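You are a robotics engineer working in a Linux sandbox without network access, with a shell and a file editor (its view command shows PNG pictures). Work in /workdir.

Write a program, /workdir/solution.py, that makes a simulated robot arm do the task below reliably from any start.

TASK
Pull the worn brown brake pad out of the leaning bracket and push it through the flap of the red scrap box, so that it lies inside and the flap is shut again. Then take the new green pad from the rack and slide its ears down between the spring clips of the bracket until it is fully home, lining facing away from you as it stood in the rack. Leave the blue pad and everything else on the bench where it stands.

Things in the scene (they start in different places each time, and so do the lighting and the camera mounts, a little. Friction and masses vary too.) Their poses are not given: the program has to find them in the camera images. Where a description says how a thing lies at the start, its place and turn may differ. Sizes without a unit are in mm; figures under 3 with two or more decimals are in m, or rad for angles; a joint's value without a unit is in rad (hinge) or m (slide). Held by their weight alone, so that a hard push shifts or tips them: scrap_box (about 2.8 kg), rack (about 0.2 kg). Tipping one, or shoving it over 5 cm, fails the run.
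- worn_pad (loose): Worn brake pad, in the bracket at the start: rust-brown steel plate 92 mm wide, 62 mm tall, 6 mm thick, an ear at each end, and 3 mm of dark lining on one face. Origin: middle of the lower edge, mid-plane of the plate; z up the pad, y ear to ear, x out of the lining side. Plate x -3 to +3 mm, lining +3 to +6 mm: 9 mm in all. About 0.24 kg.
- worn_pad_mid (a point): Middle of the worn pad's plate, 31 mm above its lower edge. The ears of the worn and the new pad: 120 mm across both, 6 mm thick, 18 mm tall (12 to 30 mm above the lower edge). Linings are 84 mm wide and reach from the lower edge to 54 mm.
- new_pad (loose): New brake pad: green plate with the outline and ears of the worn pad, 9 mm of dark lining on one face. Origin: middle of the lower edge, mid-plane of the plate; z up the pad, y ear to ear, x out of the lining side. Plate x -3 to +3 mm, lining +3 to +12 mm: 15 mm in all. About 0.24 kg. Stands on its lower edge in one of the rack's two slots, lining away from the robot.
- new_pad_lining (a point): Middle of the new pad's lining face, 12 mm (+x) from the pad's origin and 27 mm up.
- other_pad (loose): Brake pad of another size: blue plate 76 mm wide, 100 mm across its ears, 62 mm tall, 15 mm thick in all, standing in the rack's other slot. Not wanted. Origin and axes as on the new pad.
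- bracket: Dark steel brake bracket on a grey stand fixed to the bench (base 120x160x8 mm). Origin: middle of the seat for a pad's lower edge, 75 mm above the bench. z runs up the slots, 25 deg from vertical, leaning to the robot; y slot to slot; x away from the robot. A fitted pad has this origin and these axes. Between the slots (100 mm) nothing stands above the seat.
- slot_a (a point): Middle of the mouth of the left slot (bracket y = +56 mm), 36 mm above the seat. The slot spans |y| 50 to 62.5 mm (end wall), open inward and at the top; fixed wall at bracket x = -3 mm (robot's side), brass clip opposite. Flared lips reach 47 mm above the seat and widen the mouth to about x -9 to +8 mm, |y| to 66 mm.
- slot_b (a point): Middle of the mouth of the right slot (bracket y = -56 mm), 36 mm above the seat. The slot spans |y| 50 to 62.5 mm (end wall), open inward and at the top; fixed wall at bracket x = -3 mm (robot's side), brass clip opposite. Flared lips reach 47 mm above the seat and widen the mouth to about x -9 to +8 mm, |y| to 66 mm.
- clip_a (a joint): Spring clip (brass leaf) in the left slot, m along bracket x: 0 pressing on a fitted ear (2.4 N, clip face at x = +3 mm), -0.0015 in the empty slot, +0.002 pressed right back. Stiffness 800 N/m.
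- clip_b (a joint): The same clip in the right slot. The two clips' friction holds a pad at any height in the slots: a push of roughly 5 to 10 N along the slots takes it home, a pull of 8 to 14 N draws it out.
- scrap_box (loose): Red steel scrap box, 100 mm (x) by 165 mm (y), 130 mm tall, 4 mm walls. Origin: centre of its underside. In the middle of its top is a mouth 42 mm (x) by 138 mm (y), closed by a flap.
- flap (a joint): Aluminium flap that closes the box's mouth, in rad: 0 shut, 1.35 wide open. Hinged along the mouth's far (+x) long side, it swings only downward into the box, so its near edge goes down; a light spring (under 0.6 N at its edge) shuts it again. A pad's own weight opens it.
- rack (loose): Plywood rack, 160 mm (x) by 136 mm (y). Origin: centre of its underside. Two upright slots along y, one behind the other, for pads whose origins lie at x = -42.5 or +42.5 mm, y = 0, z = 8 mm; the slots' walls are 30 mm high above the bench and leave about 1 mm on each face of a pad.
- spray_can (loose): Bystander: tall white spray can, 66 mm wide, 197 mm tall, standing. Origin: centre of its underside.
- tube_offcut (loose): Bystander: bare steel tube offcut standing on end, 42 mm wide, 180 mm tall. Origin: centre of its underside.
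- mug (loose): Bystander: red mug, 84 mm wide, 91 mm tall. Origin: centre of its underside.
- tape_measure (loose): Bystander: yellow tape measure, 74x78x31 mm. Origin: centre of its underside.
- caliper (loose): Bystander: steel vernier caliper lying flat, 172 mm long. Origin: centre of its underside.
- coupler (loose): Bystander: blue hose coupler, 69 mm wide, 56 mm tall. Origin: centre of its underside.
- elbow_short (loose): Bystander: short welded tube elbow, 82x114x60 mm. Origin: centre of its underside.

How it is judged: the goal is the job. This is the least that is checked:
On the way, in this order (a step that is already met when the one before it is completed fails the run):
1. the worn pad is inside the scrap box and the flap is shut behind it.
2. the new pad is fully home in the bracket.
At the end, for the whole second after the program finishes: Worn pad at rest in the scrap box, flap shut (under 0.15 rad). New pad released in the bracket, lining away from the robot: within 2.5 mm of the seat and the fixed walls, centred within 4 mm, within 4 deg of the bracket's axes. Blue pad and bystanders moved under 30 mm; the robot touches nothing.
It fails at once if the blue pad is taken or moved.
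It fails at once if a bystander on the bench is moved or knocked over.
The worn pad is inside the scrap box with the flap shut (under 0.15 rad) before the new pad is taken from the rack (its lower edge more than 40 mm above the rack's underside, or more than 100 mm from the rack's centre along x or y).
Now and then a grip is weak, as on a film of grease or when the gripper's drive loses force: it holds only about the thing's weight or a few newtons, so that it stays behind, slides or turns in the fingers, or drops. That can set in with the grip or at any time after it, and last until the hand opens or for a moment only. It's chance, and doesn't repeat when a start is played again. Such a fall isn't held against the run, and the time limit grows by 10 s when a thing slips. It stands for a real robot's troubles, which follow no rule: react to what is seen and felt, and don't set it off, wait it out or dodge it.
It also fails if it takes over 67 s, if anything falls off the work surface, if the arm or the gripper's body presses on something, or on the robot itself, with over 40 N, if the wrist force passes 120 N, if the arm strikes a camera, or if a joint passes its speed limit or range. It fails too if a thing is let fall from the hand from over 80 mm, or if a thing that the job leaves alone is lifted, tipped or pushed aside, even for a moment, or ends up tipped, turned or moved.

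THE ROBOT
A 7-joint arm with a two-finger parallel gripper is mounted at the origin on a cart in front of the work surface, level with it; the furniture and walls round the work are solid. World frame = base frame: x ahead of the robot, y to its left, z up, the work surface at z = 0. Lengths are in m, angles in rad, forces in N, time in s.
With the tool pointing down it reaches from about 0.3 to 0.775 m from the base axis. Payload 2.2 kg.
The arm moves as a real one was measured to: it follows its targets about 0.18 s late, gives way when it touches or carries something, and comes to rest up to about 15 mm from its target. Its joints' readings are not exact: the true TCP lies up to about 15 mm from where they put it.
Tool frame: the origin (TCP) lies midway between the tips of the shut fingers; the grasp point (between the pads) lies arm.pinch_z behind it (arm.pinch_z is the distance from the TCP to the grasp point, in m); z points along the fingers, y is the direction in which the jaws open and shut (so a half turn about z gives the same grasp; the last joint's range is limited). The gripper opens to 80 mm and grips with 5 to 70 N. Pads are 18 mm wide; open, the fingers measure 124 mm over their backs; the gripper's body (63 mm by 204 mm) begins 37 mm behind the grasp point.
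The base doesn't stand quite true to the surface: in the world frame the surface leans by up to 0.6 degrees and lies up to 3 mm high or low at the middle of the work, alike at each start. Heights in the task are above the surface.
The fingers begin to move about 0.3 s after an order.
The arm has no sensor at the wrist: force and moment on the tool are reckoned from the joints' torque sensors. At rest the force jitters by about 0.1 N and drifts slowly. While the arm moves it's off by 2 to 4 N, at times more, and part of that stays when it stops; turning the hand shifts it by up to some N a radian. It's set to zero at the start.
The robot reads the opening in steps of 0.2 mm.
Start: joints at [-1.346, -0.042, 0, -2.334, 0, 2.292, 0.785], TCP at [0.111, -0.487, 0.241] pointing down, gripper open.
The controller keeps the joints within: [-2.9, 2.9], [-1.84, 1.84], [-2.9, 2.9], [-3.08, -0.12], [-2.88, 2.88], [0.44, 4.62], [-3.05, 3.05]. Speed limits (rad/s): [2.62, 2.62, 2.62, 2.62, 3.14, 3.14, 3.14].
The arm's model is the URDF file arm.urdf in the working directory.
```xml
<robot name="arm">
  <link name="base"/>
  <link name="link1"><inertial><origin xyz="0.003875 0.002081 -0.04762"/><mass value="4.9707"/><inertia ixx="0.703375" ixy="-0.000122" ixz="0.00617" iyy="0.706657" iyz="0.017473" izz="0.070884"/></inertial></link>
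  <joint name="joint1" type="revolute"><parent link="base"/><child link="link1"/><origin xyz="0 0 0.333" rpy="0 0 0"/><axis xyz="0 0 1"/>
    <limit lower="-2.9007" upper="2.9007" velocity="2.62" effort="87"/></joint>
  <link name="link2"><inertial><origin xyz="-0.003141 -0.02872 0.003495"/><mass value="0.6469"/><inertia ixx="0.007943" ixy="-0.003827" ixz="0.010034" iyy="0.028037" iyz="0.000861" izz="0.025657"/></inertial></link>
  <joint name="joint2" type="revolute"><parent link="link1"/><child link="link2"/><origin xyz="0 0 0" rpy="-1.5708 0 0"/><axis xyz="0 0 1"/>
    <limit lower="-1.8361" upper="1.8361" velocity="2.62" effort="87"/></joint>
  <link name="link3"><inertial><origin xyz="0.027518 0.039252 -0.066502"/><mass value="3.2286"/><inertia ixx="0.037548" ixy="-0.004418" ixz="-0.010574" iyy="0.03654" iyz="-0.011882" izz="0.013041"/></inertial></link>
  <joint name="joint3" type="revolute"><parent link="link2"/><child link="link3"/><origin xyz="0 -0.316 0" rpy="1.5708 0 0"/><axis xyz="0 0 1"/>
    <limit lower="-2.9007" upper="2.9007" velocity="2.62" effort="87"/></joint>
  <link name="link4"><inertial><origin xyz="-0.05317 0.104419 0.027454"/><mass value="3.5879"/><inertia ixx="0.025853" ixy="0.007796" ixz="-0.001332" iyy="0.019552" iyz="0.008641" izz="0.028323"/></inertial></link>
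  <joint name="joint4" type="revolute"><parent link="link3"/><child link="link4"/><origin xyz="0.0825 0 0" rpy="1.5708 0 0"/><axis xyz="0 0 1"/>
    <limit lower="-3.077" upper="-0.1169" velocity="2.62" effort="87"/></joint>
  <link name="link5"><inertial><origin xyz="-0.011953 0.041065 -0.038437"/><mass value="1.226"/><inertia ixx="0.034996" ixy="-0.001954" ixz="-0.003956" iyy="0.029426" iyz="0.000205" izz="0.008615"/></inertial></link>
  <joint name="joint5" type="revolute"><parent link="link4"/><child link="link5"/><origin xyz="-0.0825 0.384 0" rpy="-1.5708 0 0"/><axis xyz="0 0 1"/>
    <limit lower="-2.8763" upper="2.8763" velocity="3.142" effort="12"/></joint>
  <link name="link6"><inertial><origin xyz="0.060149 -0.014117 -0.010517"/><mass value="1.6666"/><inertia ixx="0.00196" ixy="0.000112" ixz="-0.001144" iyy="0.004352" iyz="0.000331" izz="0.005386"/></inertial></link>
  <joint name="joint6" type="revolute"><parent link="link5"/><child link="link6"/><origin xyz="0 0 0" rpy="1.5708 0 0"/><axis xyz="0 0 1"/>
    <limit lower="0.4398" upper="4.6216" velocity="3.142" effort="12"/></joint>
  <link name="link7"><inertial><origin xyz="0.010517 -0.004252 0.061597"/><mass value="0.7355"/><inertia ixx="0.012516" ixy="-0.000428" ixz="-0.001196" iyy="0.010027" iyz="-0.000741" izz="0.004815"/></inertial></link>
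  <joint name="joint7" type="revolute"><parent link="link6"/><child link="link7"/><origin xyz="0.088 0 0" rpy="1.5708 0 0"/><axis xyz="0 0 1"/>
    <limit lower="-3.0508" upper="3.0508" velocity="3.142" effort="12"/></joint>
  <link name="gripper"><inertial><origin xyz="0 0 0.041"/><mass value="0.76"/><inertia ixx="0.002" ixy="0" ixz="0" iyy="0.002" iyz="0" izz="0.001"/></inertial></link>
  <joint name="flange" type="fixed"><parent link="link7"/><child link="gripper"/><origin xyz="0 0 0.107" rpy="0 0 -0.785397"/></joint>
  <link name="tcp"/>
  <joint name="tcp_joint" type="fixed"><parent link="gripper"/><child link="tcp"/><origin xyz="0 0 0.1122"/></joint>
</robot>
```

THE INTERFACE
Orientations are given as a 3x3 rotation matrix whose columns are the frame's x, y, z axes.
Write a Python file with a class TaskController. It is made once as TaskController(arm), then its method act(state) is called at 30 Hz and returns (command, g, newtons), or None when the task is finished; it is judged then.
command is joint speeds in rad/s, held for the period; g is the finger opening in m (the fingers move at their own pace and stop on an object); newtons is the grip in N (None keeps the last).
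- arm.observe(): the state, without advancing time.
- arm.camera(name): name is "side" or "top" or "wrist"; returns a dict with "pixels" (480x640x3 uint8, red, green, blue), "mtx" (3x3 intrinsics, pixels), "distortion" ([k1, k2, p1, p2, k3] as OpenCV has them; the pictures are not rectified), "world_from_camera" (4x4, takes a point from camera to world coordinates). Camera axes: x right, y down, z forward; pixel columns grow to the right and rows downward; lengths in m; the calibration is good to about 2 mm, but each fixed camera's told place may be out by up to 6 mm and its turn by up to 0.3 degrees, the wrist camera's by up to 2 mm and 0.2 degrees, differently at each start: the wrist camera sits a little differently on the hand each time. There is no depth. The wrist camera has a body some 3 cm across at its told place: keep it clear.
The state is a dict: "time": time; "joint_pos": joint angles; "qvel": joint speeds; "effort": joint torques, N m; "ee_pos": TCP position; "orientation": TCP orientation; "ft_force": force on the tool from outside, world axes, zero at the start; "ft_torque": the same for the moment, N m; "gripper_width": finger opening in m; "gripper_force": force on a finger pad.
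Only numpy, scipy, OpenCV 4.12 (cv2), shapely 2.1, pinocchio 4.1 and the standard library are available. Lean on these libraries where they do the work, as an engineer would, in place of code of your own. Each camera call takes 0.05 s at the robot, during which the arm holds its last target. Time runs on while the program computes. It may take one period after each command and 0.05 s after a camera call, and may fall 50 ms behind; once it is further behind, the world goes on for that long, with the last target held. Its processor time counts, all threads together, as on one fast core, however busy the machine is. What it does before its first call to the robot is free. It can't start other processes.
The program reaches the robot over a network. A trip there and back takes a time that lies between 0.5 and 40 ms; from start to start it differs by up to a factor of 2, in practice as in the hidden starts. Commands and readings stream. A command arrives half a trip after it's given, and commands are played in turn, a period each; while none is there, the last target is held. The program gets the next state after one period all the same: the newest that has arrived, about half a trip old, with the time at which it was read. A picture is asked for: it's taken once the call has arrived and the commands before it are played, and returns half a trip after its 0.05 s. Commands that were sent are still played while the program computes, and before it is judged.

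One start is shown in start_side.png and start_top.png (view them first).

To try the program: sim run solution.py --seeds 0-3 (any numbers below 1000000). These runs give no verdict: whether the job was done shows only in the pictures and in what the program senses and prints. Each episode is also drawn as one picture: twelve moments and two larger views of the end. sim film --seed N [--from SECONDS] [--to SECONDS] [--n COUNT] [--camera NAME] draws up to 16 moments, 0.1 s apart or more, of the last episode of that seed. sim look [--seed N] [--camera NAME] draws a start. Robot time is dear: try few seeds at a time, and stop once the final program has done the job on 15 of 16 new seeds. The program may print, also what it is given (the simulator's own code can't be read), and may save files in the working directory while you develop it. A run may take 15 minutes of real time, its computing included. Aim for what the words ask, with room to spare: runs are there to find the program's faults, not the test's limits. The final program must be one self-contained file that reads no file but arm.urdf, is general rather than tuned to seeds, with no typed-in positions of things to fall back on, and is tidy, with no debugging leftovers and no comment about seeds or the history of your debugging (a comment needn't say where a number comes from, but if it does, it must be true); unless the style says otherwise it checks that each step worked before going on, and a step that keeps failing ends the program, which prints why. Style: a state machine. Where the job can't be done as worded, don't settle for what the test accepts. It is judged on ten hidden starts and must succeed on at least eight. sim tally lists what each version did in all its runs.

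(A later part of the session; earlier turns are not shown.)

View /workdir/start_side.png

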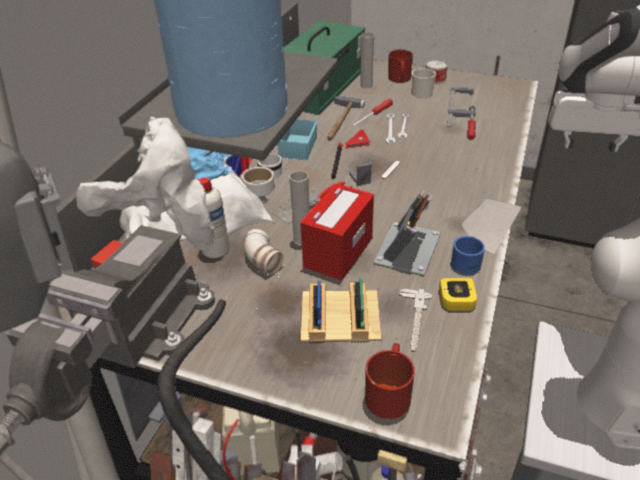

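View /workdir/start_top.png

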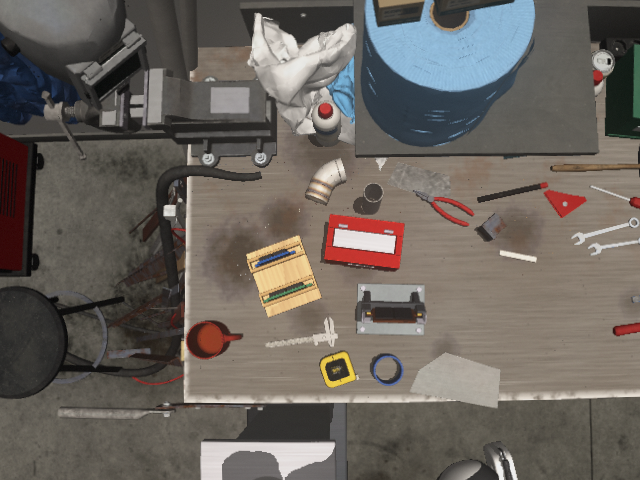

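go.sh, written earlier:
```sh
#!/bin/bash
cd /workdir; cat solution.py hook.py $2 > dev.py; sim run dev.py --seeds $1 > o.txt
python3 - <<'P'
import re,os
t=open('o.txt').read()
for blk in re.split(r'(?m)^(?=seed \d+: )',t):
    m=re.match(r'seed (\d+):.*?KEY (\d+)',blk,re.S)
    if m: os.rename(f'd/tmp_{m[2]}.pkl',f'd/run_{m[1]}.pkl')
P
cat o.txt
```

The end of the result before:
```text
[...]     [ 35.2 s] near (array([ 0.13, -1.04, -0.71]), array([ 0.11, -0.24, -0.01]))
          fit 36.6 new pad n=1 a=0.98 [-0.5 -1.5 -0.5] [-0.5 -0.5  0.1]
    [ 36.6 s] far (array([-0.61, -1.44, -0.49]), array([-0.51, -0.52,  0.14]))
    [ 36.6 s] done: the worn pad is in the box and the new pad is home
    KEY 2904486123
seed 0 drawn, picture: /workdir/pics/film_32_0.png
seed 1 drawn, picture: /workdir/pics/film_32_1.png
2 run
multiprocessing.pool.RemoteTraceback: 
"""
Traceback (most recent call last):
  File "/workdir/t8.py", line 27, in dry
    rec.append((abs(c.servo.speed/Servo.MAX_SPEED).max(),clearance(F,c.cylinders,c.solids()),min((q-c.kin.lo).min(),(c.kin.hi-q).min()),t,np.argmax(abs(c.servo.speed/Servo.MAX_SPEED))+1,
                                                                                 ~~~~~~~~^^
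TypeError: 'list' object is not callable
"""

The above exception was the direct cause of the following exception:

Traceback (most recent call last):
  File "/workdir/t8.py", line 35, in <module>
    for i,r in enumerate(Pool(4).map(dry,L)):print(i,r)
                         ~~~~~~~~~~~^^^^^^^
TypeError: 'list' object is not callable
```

```bash
cd /workdir; sed -i 's/c.solids()/c.solids/' t8.py; python3 show.py 0 8 40
```

View /workdir/m.png

View /workdir/p.png

View /workdir/pics/film_32_0.png

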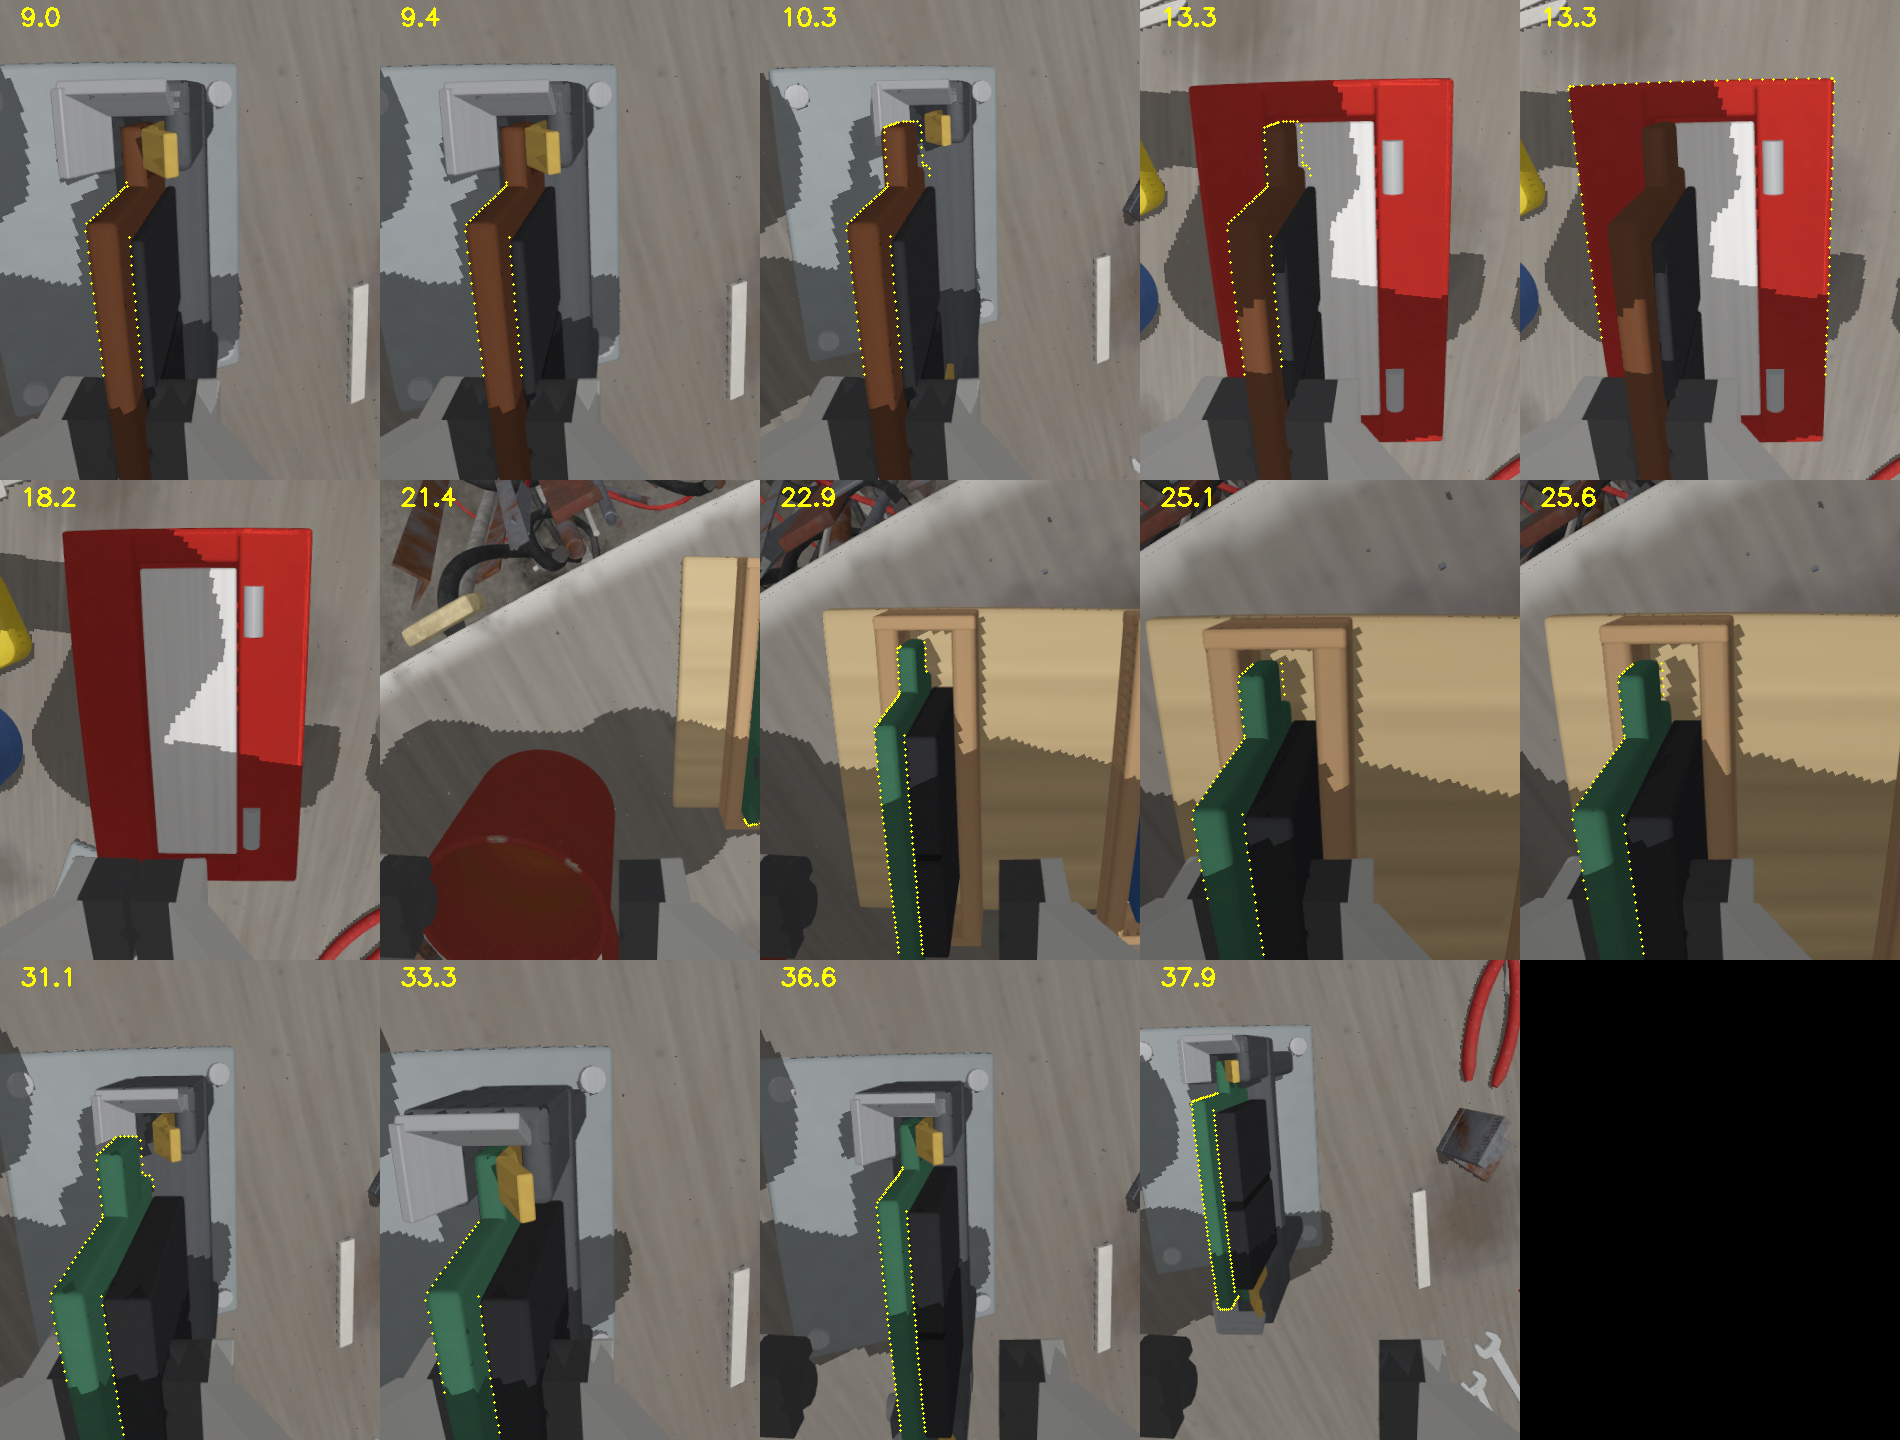

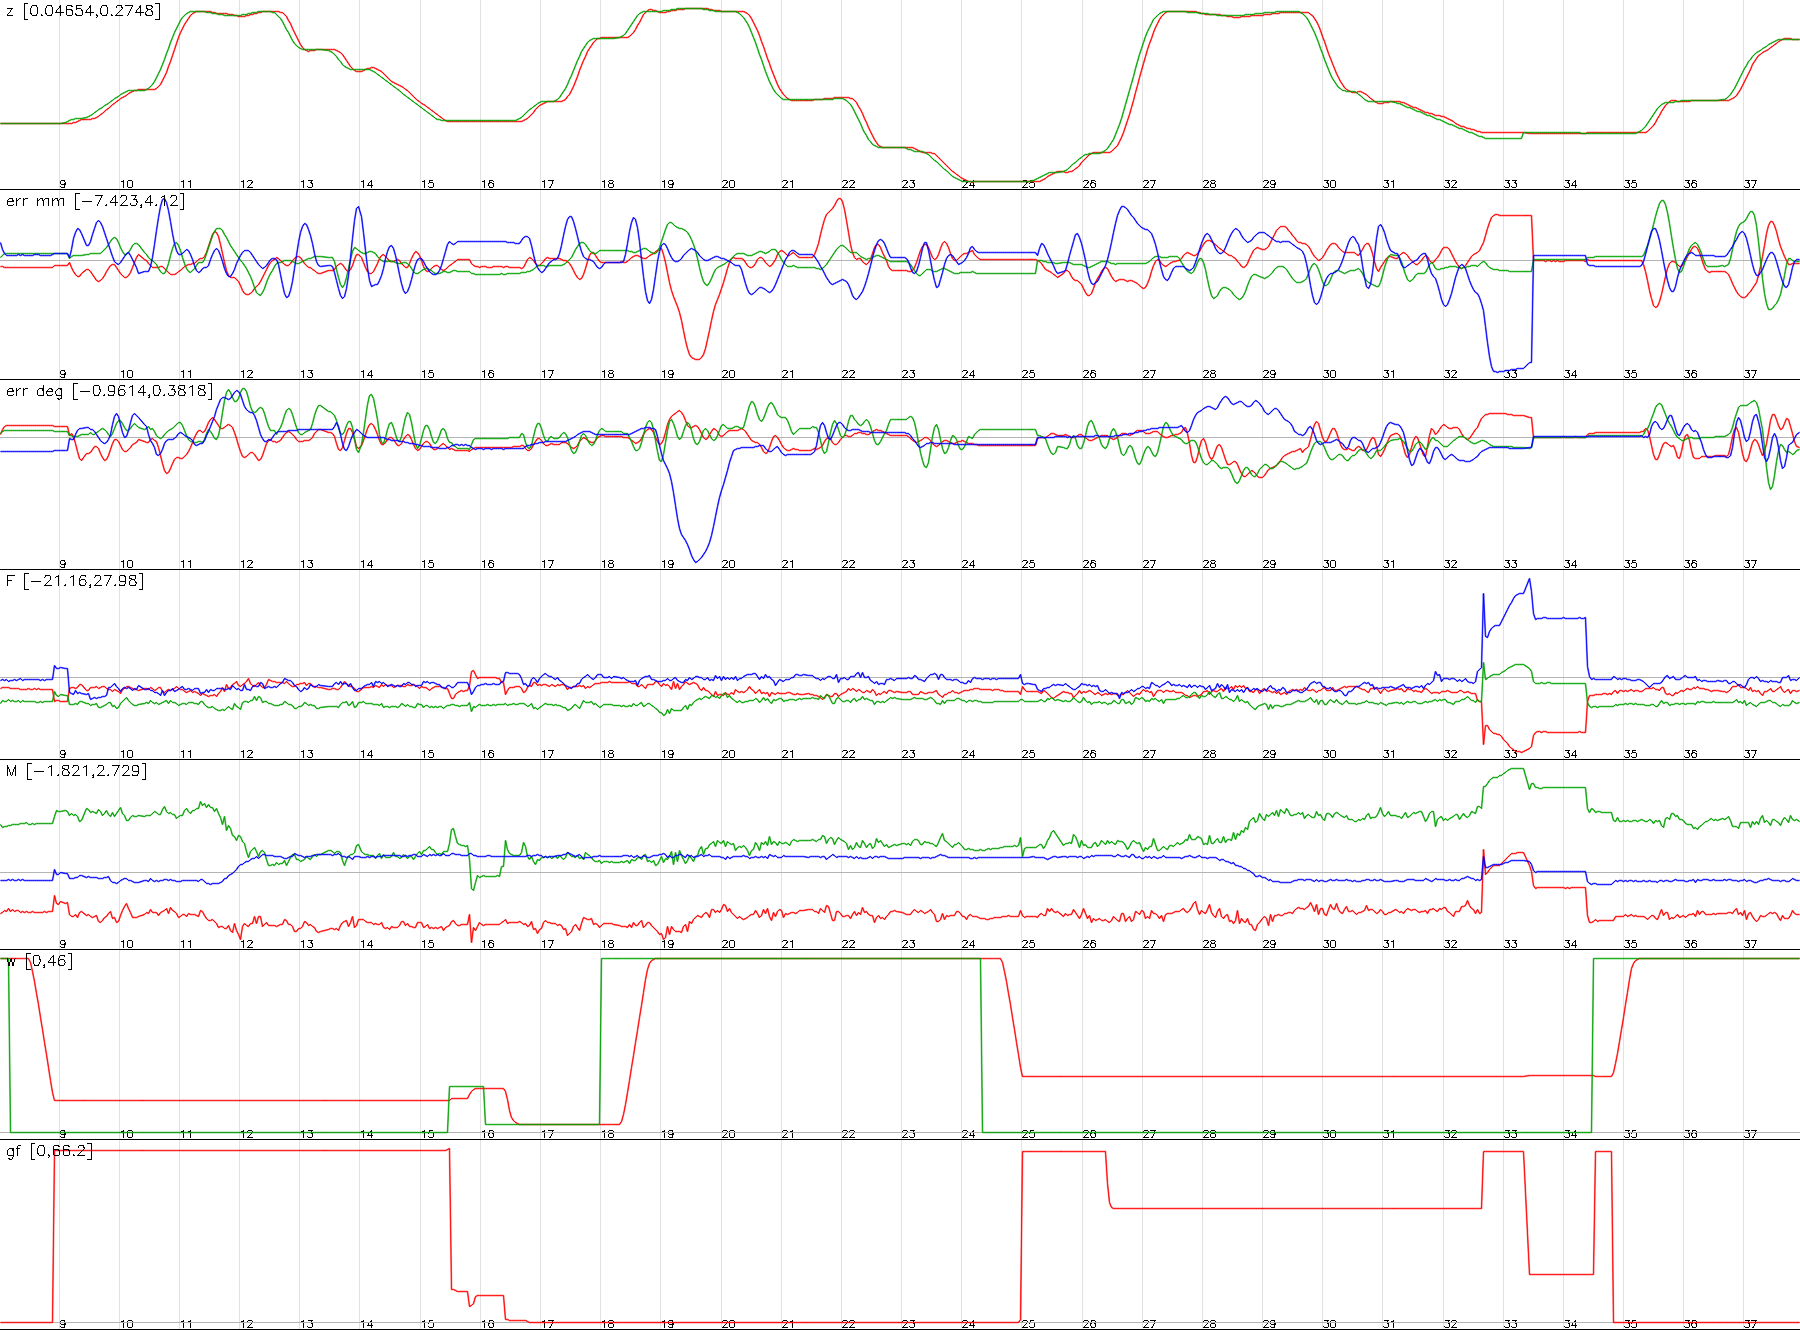

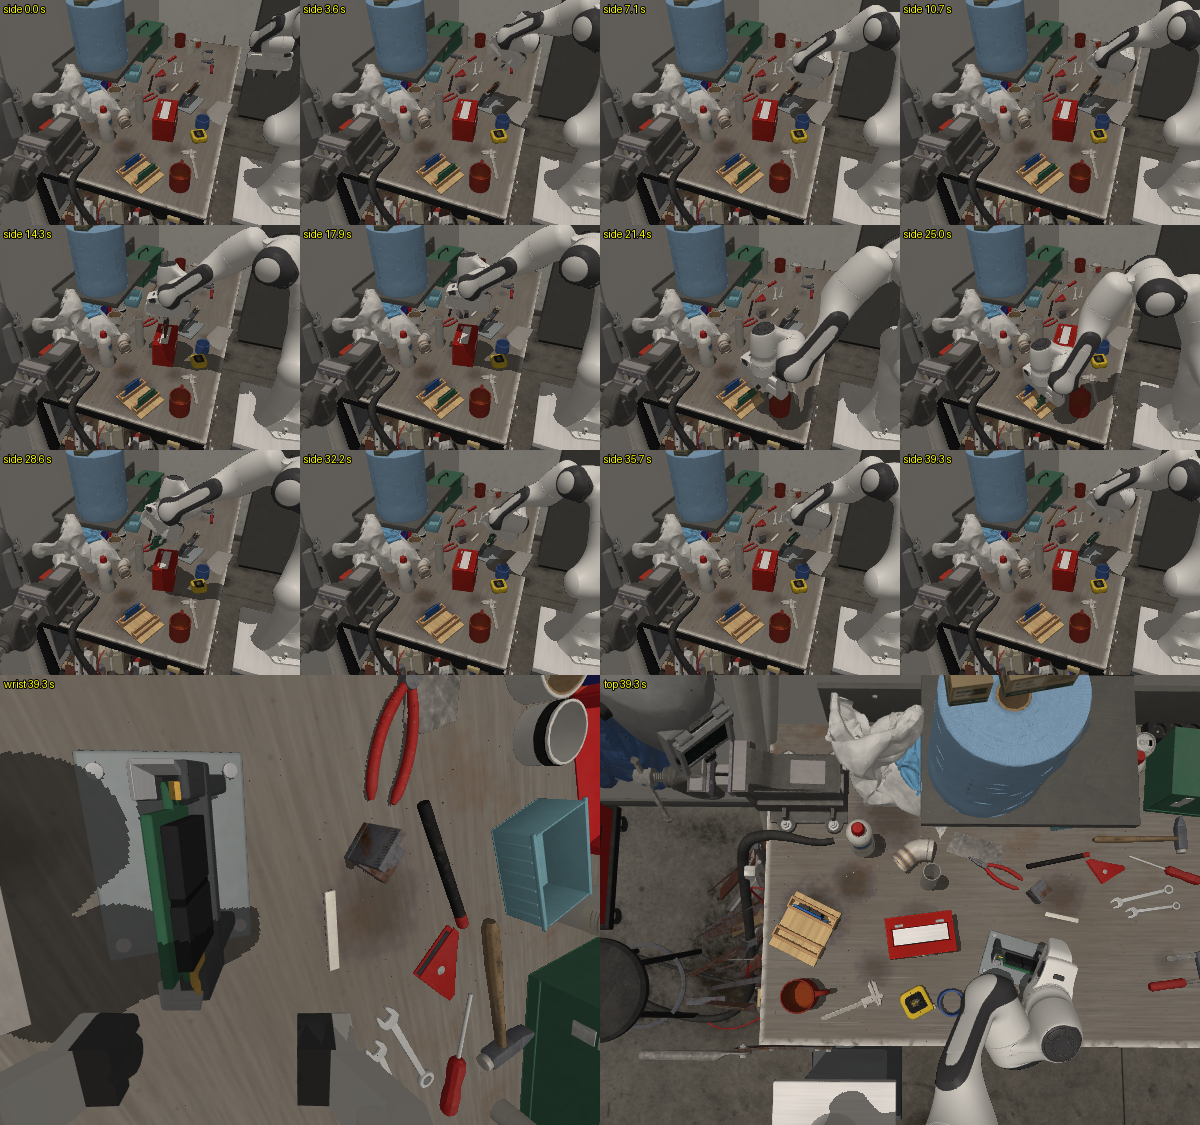

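```bash
cd /workdir; python3 - <<'E'
exec(open('ed.py').read())
sub("    def check_seat","    def find_fallen",'''    def check_seat(self):
        """Compare the new pad's pose with where the worn one sat, seen from the same place."""
        guess = self.seat_from_afar @ shift(z=max(gap(self.bracket, self.new_at)[0][2] * 1e-3, 0))
        seen = yield from self.sight(NEW, guess, self.new_grasp, SLOTS, .07, (3, 3, 8, 2, 2, 1))
        if seen is None:
            return self.find_fallen
        self.new_at = self.bracket @ inv(self.seat_from_afar) @ seen
        offset, turn = gap(self.seat_from_afar @ shift(z=.04), seen @ shift(z=.04))
        self.say(f"the new pad is off the worn one's place by {offset.round(1)} mm and {turn.round(1)} degrees")
        return None if offset[2] < 1.4 and abs(offset[0]) < 2 and abs(turn).max() < 2.5 else self.press_home

    def press_home(self):
        seen = yield from self.hover(NEW, self.new_at, self.new_grasp, SLOTS)
        if seen is not None and (yield from self.take(NEW, seen, self.new_grasp, SLOTS)):
            yield from self.stroke(-self.bracket[:3, 2], .035, .035, 16)
            self.new_at = self.hand @ self.in_hand
            yield from self.bed_in()
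        return self.check_seat

''')
rep("(.1, 2, 2, 2, .05, .05)","(.3, 2, 2, 2, .6, .1)")
rep("(.1, 6, 8, 10, .05, .05)","(.3, 6, 8, 10, .6, .1)")
rep("""        yield self.tick()
        raise Failure("a pad has fallen")""","""        yield from self.wait(1)
        self.arm.camera("wrist");self.arm.camera("side");self.arm.camera("top")
        raise Failure("a pad has fallen")""")
save()
E
cat > gf.py <<'E'
import sys,pickle,numpy as np
for s in sys.argv[1:]:
    L=pickle.load(open(f'd/run_{s}.pkl','rb'));out=[];last=None
    for l in L['log']:
        k=(l['held'],round(l['gripper_force']/6),round(l['gripper_width']*1e3) if l['held'] else 0)
        if k!=last and (l['held'] or (last and last[0])): out.append(f"{l['time']:.1f}:{l['gripper_force']:.0f}N/{l['gripper_width']*1e3:.1f}" if l['held'] else '|')
        last=k
    print(s,' '.join(out))
E
./go.sh 2-9 | grep -v "fit .* a=\(0.9\|1.0\)"; python3 gf.py 0 1 2 3 4 5 6 7 8 9
```

```text
seed 2: ran (36.3 s, 0.72 s of it while the program computed)
  peaks (forces smoothed over 0.04 s; joint_speed as a share of its limit): {'wrist_N': 31.64, 'joint_speed': 0.51}
  printed:
    [  0.0 s] survey
          Grasp(side=1, roll=np.float64(0.14986393316653038), along=0.0, height=0.033)
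          Grasp(side=1, roll=np.float64(0.14986393316653038), along=0.0, height=0.047)
    [  0.9 s] learn_seat
    [  5.5 s] pull_worn
    [  9.4 s] post_worn
    [ 14.3 s] letting go 71 mm above the box's floor
    [ 16.8 s] check_box
    [ 17.0 s] lift_new
    [ 24.8 s] insert_new
    [ 33.6 s] check_seat
    [ 34.9 s] the new pad is off the worn one's place by [ 0.2 -0.3 -0.2] mm and [-0.  -0.4  0. ] degrees
    [ 34.9 s] done: the worn pad is in the box and the new pad is home
    KEY 2827933025
seed 3: ran (42.47 s, 0.75 s of it while the program computed)
  peaks (forces smoothed over 0.04 s; joint_speed as a share of its limit): {'wrist_N': 34.18, 'joint_speed': 0.55}
  printed:
    [  0.0 s] survey
          Grasp(side=1, roll=np.float64(-0.10355442393395699), along=0.0, height=0.033)
          Grasp(side=1, roll=np.float64(-0.10355442393395699), along=0.0, height=0.047)
    [  0.8 s] learn_seat
    [  5.4 s] pull_worn
    [  7.8 s] the worn pad has slid 5 mm in the fingers
    [  9.2 s] sight_worn
    [ 11.9 s] pull_worn
    [ 15.3 s] post_worn
          fit 18.2 worn pad n=1 a=0.89 [-0.1 -0.1  0.8] [-0.4  0.7  0. ]
    [ 20.3 s] letting go 70 mm above the box's floor
    [ 22.9 s] check_box
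    [ 23.1 s] lift_new
    [ 31.2 s] insert_new
    [ 39.7 s] check_seat
    [ 41.1 s] the new pad is off the worn one's place by [0.4 0.3 0.1] mm and [ 0.1 -0.7  0. ] degrees
    [ 41.1 s] done: the worn pad is in the box and the new pad is home
    KEY 583115181
seed 4: ran (43.75 s, 0.77 s of it while the program computed)
  peaks (forces smoothed over 0.04 s; joint_speed as a share of its limit): {'wrist_N': 32.32, 'joint_speed': 0.51}
  printed:
    [  0.0 s] survey
          Grasp(side=1, roll=np.float64(0.0699837542885876), along=0.0, height=0.033)
          Grasp(side=1, roll=np.float64(0.0699837542885876), along=0.0, height=0.047)
    [  0.9 s] learn_seat
    [  5.6 s] pull_worn
    [  8.0 s] the worn pad has slid 4 mm in the fingers
    [  9.4 s] sight_worn
    [ 12.0 s] pull_worn
    [ 16.1 s] post_worn
    [ 21.5 s] letting go 72 mm above the box's floor
    [ 24.6 s] check_box
    [ 24.8 s] lift_new
          fit 31.4 new pad n=1 a=0.89 [-0.3  1.6  0.4] [-0.   0.   0.1]
          fit 31.9 new pad n=1 a=0.89 [ 0.  -0.   0.1] [-0.1  0.1  0. ]
    [ 32.5 s] insert_new
    [ 41.0 s] check_seat
    [ 42.4 s] the new pad is off the worn one's place by [ 0.2 -1.1 -0.1] mm and [ 0.1 -0.6 -0. ] degrees
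    [ 42.4 s] done: the worn pad is in the box and the new pad is home
    KEY 2339633388
seed 5: ran (36.45 s, 0.83 s of it while the program computed)
  peaks (forces smoothed over 0.04 s; joint_speed as a share of its limit): {'wrist_N': 32.87, 'joint_speed': 0.56}
  printed:
    [  0.0 s] survey
          Grasp(side=1, roll=np.float64(-0.17373674127067798), along=0.0, height=0.033)
          Grasp(side=1, roll=np.float64(-0.17373674127067798), along=0.0, height=0.047)
    [  1.0 s] learn_seat
    [  5.6 s] pull_worn
    [  9.7 s] post_worn
    [ 15.0 s] letting go 73 mm above the box's floor
    [ 17.5 s] check_box
    [ 17.7 s] lift_new
          fit 24.2 new pad n=1 a=0.88 [0.3 1.3 0.2] [0.1 0.  0.1]
    [ 25.4 s] insert_new
    [ 33.8 s] check_seat
    [ 35.1 s] the new pad is off the worn one's place by [ 0.1 -0.9  0.2] mm and [ 0.1 -0.4 -0.1] degrees
    [ 35.1 s] done: the worn pad is in the box and the new pad is home
    KEY 2448950901
seed 6: ran (37.51 s, 0.81 s of it while the program computed)
  peaks (forces smoothed over 0.04 s; joint_speed as a share of its limit): {'wrist_N': 30.84, 'joint_speed': 0.56}
  printed:
    [  0.0 s] survey
          Grasp(side=1, roll=np.float64(0.0), along=0.0, height=0.033)
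          Grasp(side=1, roll=np.float64(0.0), along=0.0, height=0.047)
    [  0.9 s] learn_seat
    [  6.4 s] pull_worn
    [  9.8 s] post_worn
    [ 15.6 s] letting go 72 mm above the box's floor
    [ 18.1 s] check_box
    [ 18.3 s] lift_new
          fit 25.0 new pad n=1 a=0.89 [0.2 1.6 1. ] [-0.1 -0.   0. ]
          fit 25.5 new pad n=1 a=0.89 [0.1 0.  0.3] [-0.1  0.1  0. ]
    [ 26.1 s] insert_new
    [ 34.9 s] check_seat
    [ 36.1 s] the new pad is off the worn one's place by [-0.5 -1.5 -0.4] mm and [-0.4 -0.2  0.2] degrees
    [ 36.1 s] done: the worn pad is in the box and the new pad is home
    KEY 939372691
seed 7: ran (37.21 s, 0.8 s of it while the program computed)
  peaks (forces smoothed over 0.04 s; joint_speed as a share of its limit): {'wrist_N': 29.69, 'joint_speed': 0.56}
  printed:
    [  0.0 s] survey
          Grasp(side=1, roll=np.float64(-0.15330907269607316), along=0.0, height=0.033)
          Grasp(side=1, roll=np.float64(-0.15330907269607316), along=0.0, height=0.047)
    [  0.9 s] learn_seat
    [  5.6 s] pull_worn
    [  9.9 s] post_worn
    [ 15.0 s] letting go 71 mm above the box's floor
    [ 17.6 s] check_box
    [ 17.8 s] lift_new
          fit 24.9 new pad n=1 a=0.89 [-0.6  1.7  1.2] [-0.3 -0.   0.1]
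          fit 25.4 new pad n=1 a=0.89 [ 0.  -0.   0.1] [-0.1  0.   0. ]
    [ 26.0 s] insert_new
          fit 30.0 new pad n=1 a=0.89 [-0.   0.   0.2] [-0.1  0.1  0. ]
    [ 34.6 s] check_seat
    [ 35.9 s] the new pad is off the worn one's place by [ 0.2 -1.1  0.2] mm and [-0.  -0.7 -0. ] degrees
    [ 35.9 s] done: the worn pad is in the box and the new pad is home
    KEY 3514963832
seed 8: ran (45.26 s, 0.85 s of it while the program computed)
  peaks (forces smoothed over 0.04 s; joint_speed as a share of its limit): {'wrist_N': 36.86, 'joint_speed': 0.75}
  printed:
    [  0.0 s] survey
          Grasp(side=1, roll=np.float64(-0.3490658503988659), along=0.016, height=0.033)
          Grasp(side=1, roll=np.float64(-0.10569293705417963), along=0.0, height=0.047)
    [  1.0 s] learn_seat
    [  8.2 s] pull_worn
    [ 14.4 s] post_worn
          fit 18.2 worn pad n=1 a=0.49 [ 0.2  4.7 -6.1] [-0.2  0.7 -0. ]
          fit 18.2 worn pad n=1 a=0.53 [-0.1  5.5 -1.2] [ 3.2  0.2 -0. ]
          fit 18.2 worn pad n=1 a=0.52 [-0.2  5.3  8.7] [ 2. -0. -0.]
          fit 18.2 worn pad n=1 a=0.17 [-0.   1.9  4.5] [ 1.7 -0.  -0. ]
          fit 18.2 worn pad n=1 a=0.14 [ -0.   -1.1 -13.5] [7.3 0.3 0. ]
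          fit 18.2 worn pad n=1 a=0.51 [-0.2  7.  -7.2] [15.6  0.1  0. ]
    [ 18.2 s] the worn pad has slid 8 mm in the fingers
    [ 20.6 s] letting go 64 mm above the box's floor
    [ 23.1 s] check_box
    [ 23.3 s] lift_new
    [ 31.0 s] insert_new
    [ 41.6 s] check_seat
    [ 43.9 s] the new pad is off the worn one's place by [-0.6 -3.9 -1.4] mm and [ 0.3 -0.8 -0.2] degrees
    [ 43.9 s] done: the worn pad is in the box and the new pad is home
    KEY 515762541
seed 9: ran (70.05 s, 0.82 s of it while the program computed)
  peaks (forces smoothed over 0.04 s; joint_speed as a share of its limit): {'wrist_N': 32.45, 'joint_speed': 0.56}
  printed:
    [  0.0 s] survey
          Grasp(side=1, roll=np.float64(0.0), along=0.0, height=0.033)
          Grasp(side=1, roll=np.float64(0.0), along=0.0, height=0.047)
    [  1.0 s] learn_seat
          fit 6.7 worn pad n=1 a=0.85 [ 0.9  0.5 -1.3] [ 0.  -0.6  0.4]
    [  6.7 s] pull_worn
          fit 8.7 worn pad n=1 a=0.84 [-0.1  0.3  0.7] [-0.2 -0.  -0. ]
          fit 9.1 worn pad n=1 a=0.84 [ 0.1 -0.   0.3] [-0.5 -0.  -0. ]
          fit 10.0 worn pad n=1 a=0.80 [-0.1  3.1  0.5] [0.3 0.9 0. ]
    [ 10.0 s] post_worn
          fit 13.2 worn pad n=1 a=0.85 [-0.   3.4  0.2] [0.1 0.6 0. ]
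    [ 15.3 s] letting go 72 mm above the box's floor
    [ 17.8 s] check_box
    [ 18.0 s] lift_new
          fit 20.9 new pad n=1 a=0.86 [ 3.6 -7.3  6.2] [ 0.  -1.3  0.3]
          fit 22.5 new pad n=1 a=0.78 [-1.5 -1.5 -1.4] [-0.1 -0.1 -0.2]
          fit 24.7 new pad n=1 a=0.63 [0.4 0.7 0.3] [0.2 0.1 0.1]
          fit 25.1 new pad n=1 a=0.65 [0.  0.5 0.4] [-0.3  0.2  0. ]
          fit 25.1 new pad n=1 a=0.65 [0.  0.5 8.4] [-0.3  0.2  0. ]
          fit 25.1 new pad n=1 a=0.02 [-0.   4.4  2.1] [ 1.2 -0.   0. ]
          fit 25.1 new pad n=1 a=0.16 [-0.   0.9  4.5] [3. 0. 0.]
          fit 25.1 new pad n=1 a=0.65 [ 0.1 -0.   0.5] [-14.4   0.2   0. ]
          fit 25.1 new pad n=1 a=0.65 [0.1 0.3 0.7] [14.   0.3  0. ]
    [ 25.8 s] insert_new
    [ 35.2 s] check_seat
    [ 36.6 s] the new pad is off the worn one's place by [ 0.1 -0.6  2.1] mm and [-0.   0.4  0.1] degrees
    [ 36.6 s] press_home
    [ 44.0 s] check_seat
    [ 45.4 s] the new pad is off the worn one's place by [ 0.  -0.6  1.9] mm and [-0.2  0.3  0.1] degrees
    [ 45.4 s] press_home
    [ 52.3 s] check_seat
    [ 53.6 s] the new pad is off the worn one's place by [ 0.  -0.6  2. ] mm and [-0.3  0.2  0.2] degrees
    [ 53.6 s] press_home
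    [ 60.5 s] check_seat
    [ 61.8 s] the new pad is off the worn one's place by [ 0.  -0.6  2. ] mm and [-0.2  0.3  0.1] degrees
    [ 61.8 s] press_home
    [ 68.8 s] stopped: check_seat was tried 4 times without getting further
    KEY 617545374
seed 2 drawn, picture: /workdir/pics/film_40_2.png
seed 3 drawn, picture: /workdir/pics/film_40_3.png
seed 4 drawn, picture: /workdir/pics/film_40_4.png
seed 5 drawn, picture: /workdir/pics/film_40_5.png
seed 6 drawn, picture: /workdir/pics/film_40_6.png
seed 7 drawn, picture: /workdir/pics/film_40_7.png
seed 8 drawn, picture: /workdir/pics/film_40_8.png
seed 9 drawn, picture: /workdir/pics/film_40_9.png
8 run
0 9.0:65N/8.3 | 25.1:65N/14.6 26.4:53N/14.8 26.5:45N/14.8 26.5:44N/14.8 32.7:65N/14.6 33.4:18N/14.9 |
1 8.4:65N/8.3 14.8:71N/8.3 14.9:66N/8.3 | 24.2:64N/14.6 32.1:18N/14.9 |
2 7.5:65N/8.3 | 23.6:65N/14.6 31.3:18N/14.9 |
3 7.4:65N/8.3 7.5:27N/8.6 7.6:15N/8.8 7.6:13N/8.8 | 13.9:65N/8.3 | 30.1:65N/14.6 37.4:18N/14.9 |
4 7.7:65N/8.5 7.9:33N/8.6 7.9:27N/8.6 | 14.0:65N/8.5 | 31.4:65N/14.6 38.7:18N/14.9 38.9:12N/14.9 |
5 7.7:65N/8.5 | 24.2:65N/14.6 31.4:18N/14.9 |
6 8.4:65N/8.3 | 25.0:65N/14.6 32.5:18N/14.9 |
7 7.6:65N/8.3 | 24.9:65N/14.6 32.2:18N/14.9 |
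8 13.0:65N/8.3 16.0:49N/8.3 16.0:24N/8.6 16.1:20N/8.6 16.1:66N/7.4 | 29.9:65N/14.6 39.3:18N/14.9 |
9 8.7:65N/8.5 | 24.7:65N/14.6 32.8:18N/14.9 | 40.1:65N/14.6 41.6:18N/14.9 | 48.9:65N/14.6 49.9:18N/14.9 | 57.1:65N/14.6 58.2:18N/14.9 | 65.4:65N/14.6 66.4:18N/14.9 |
```

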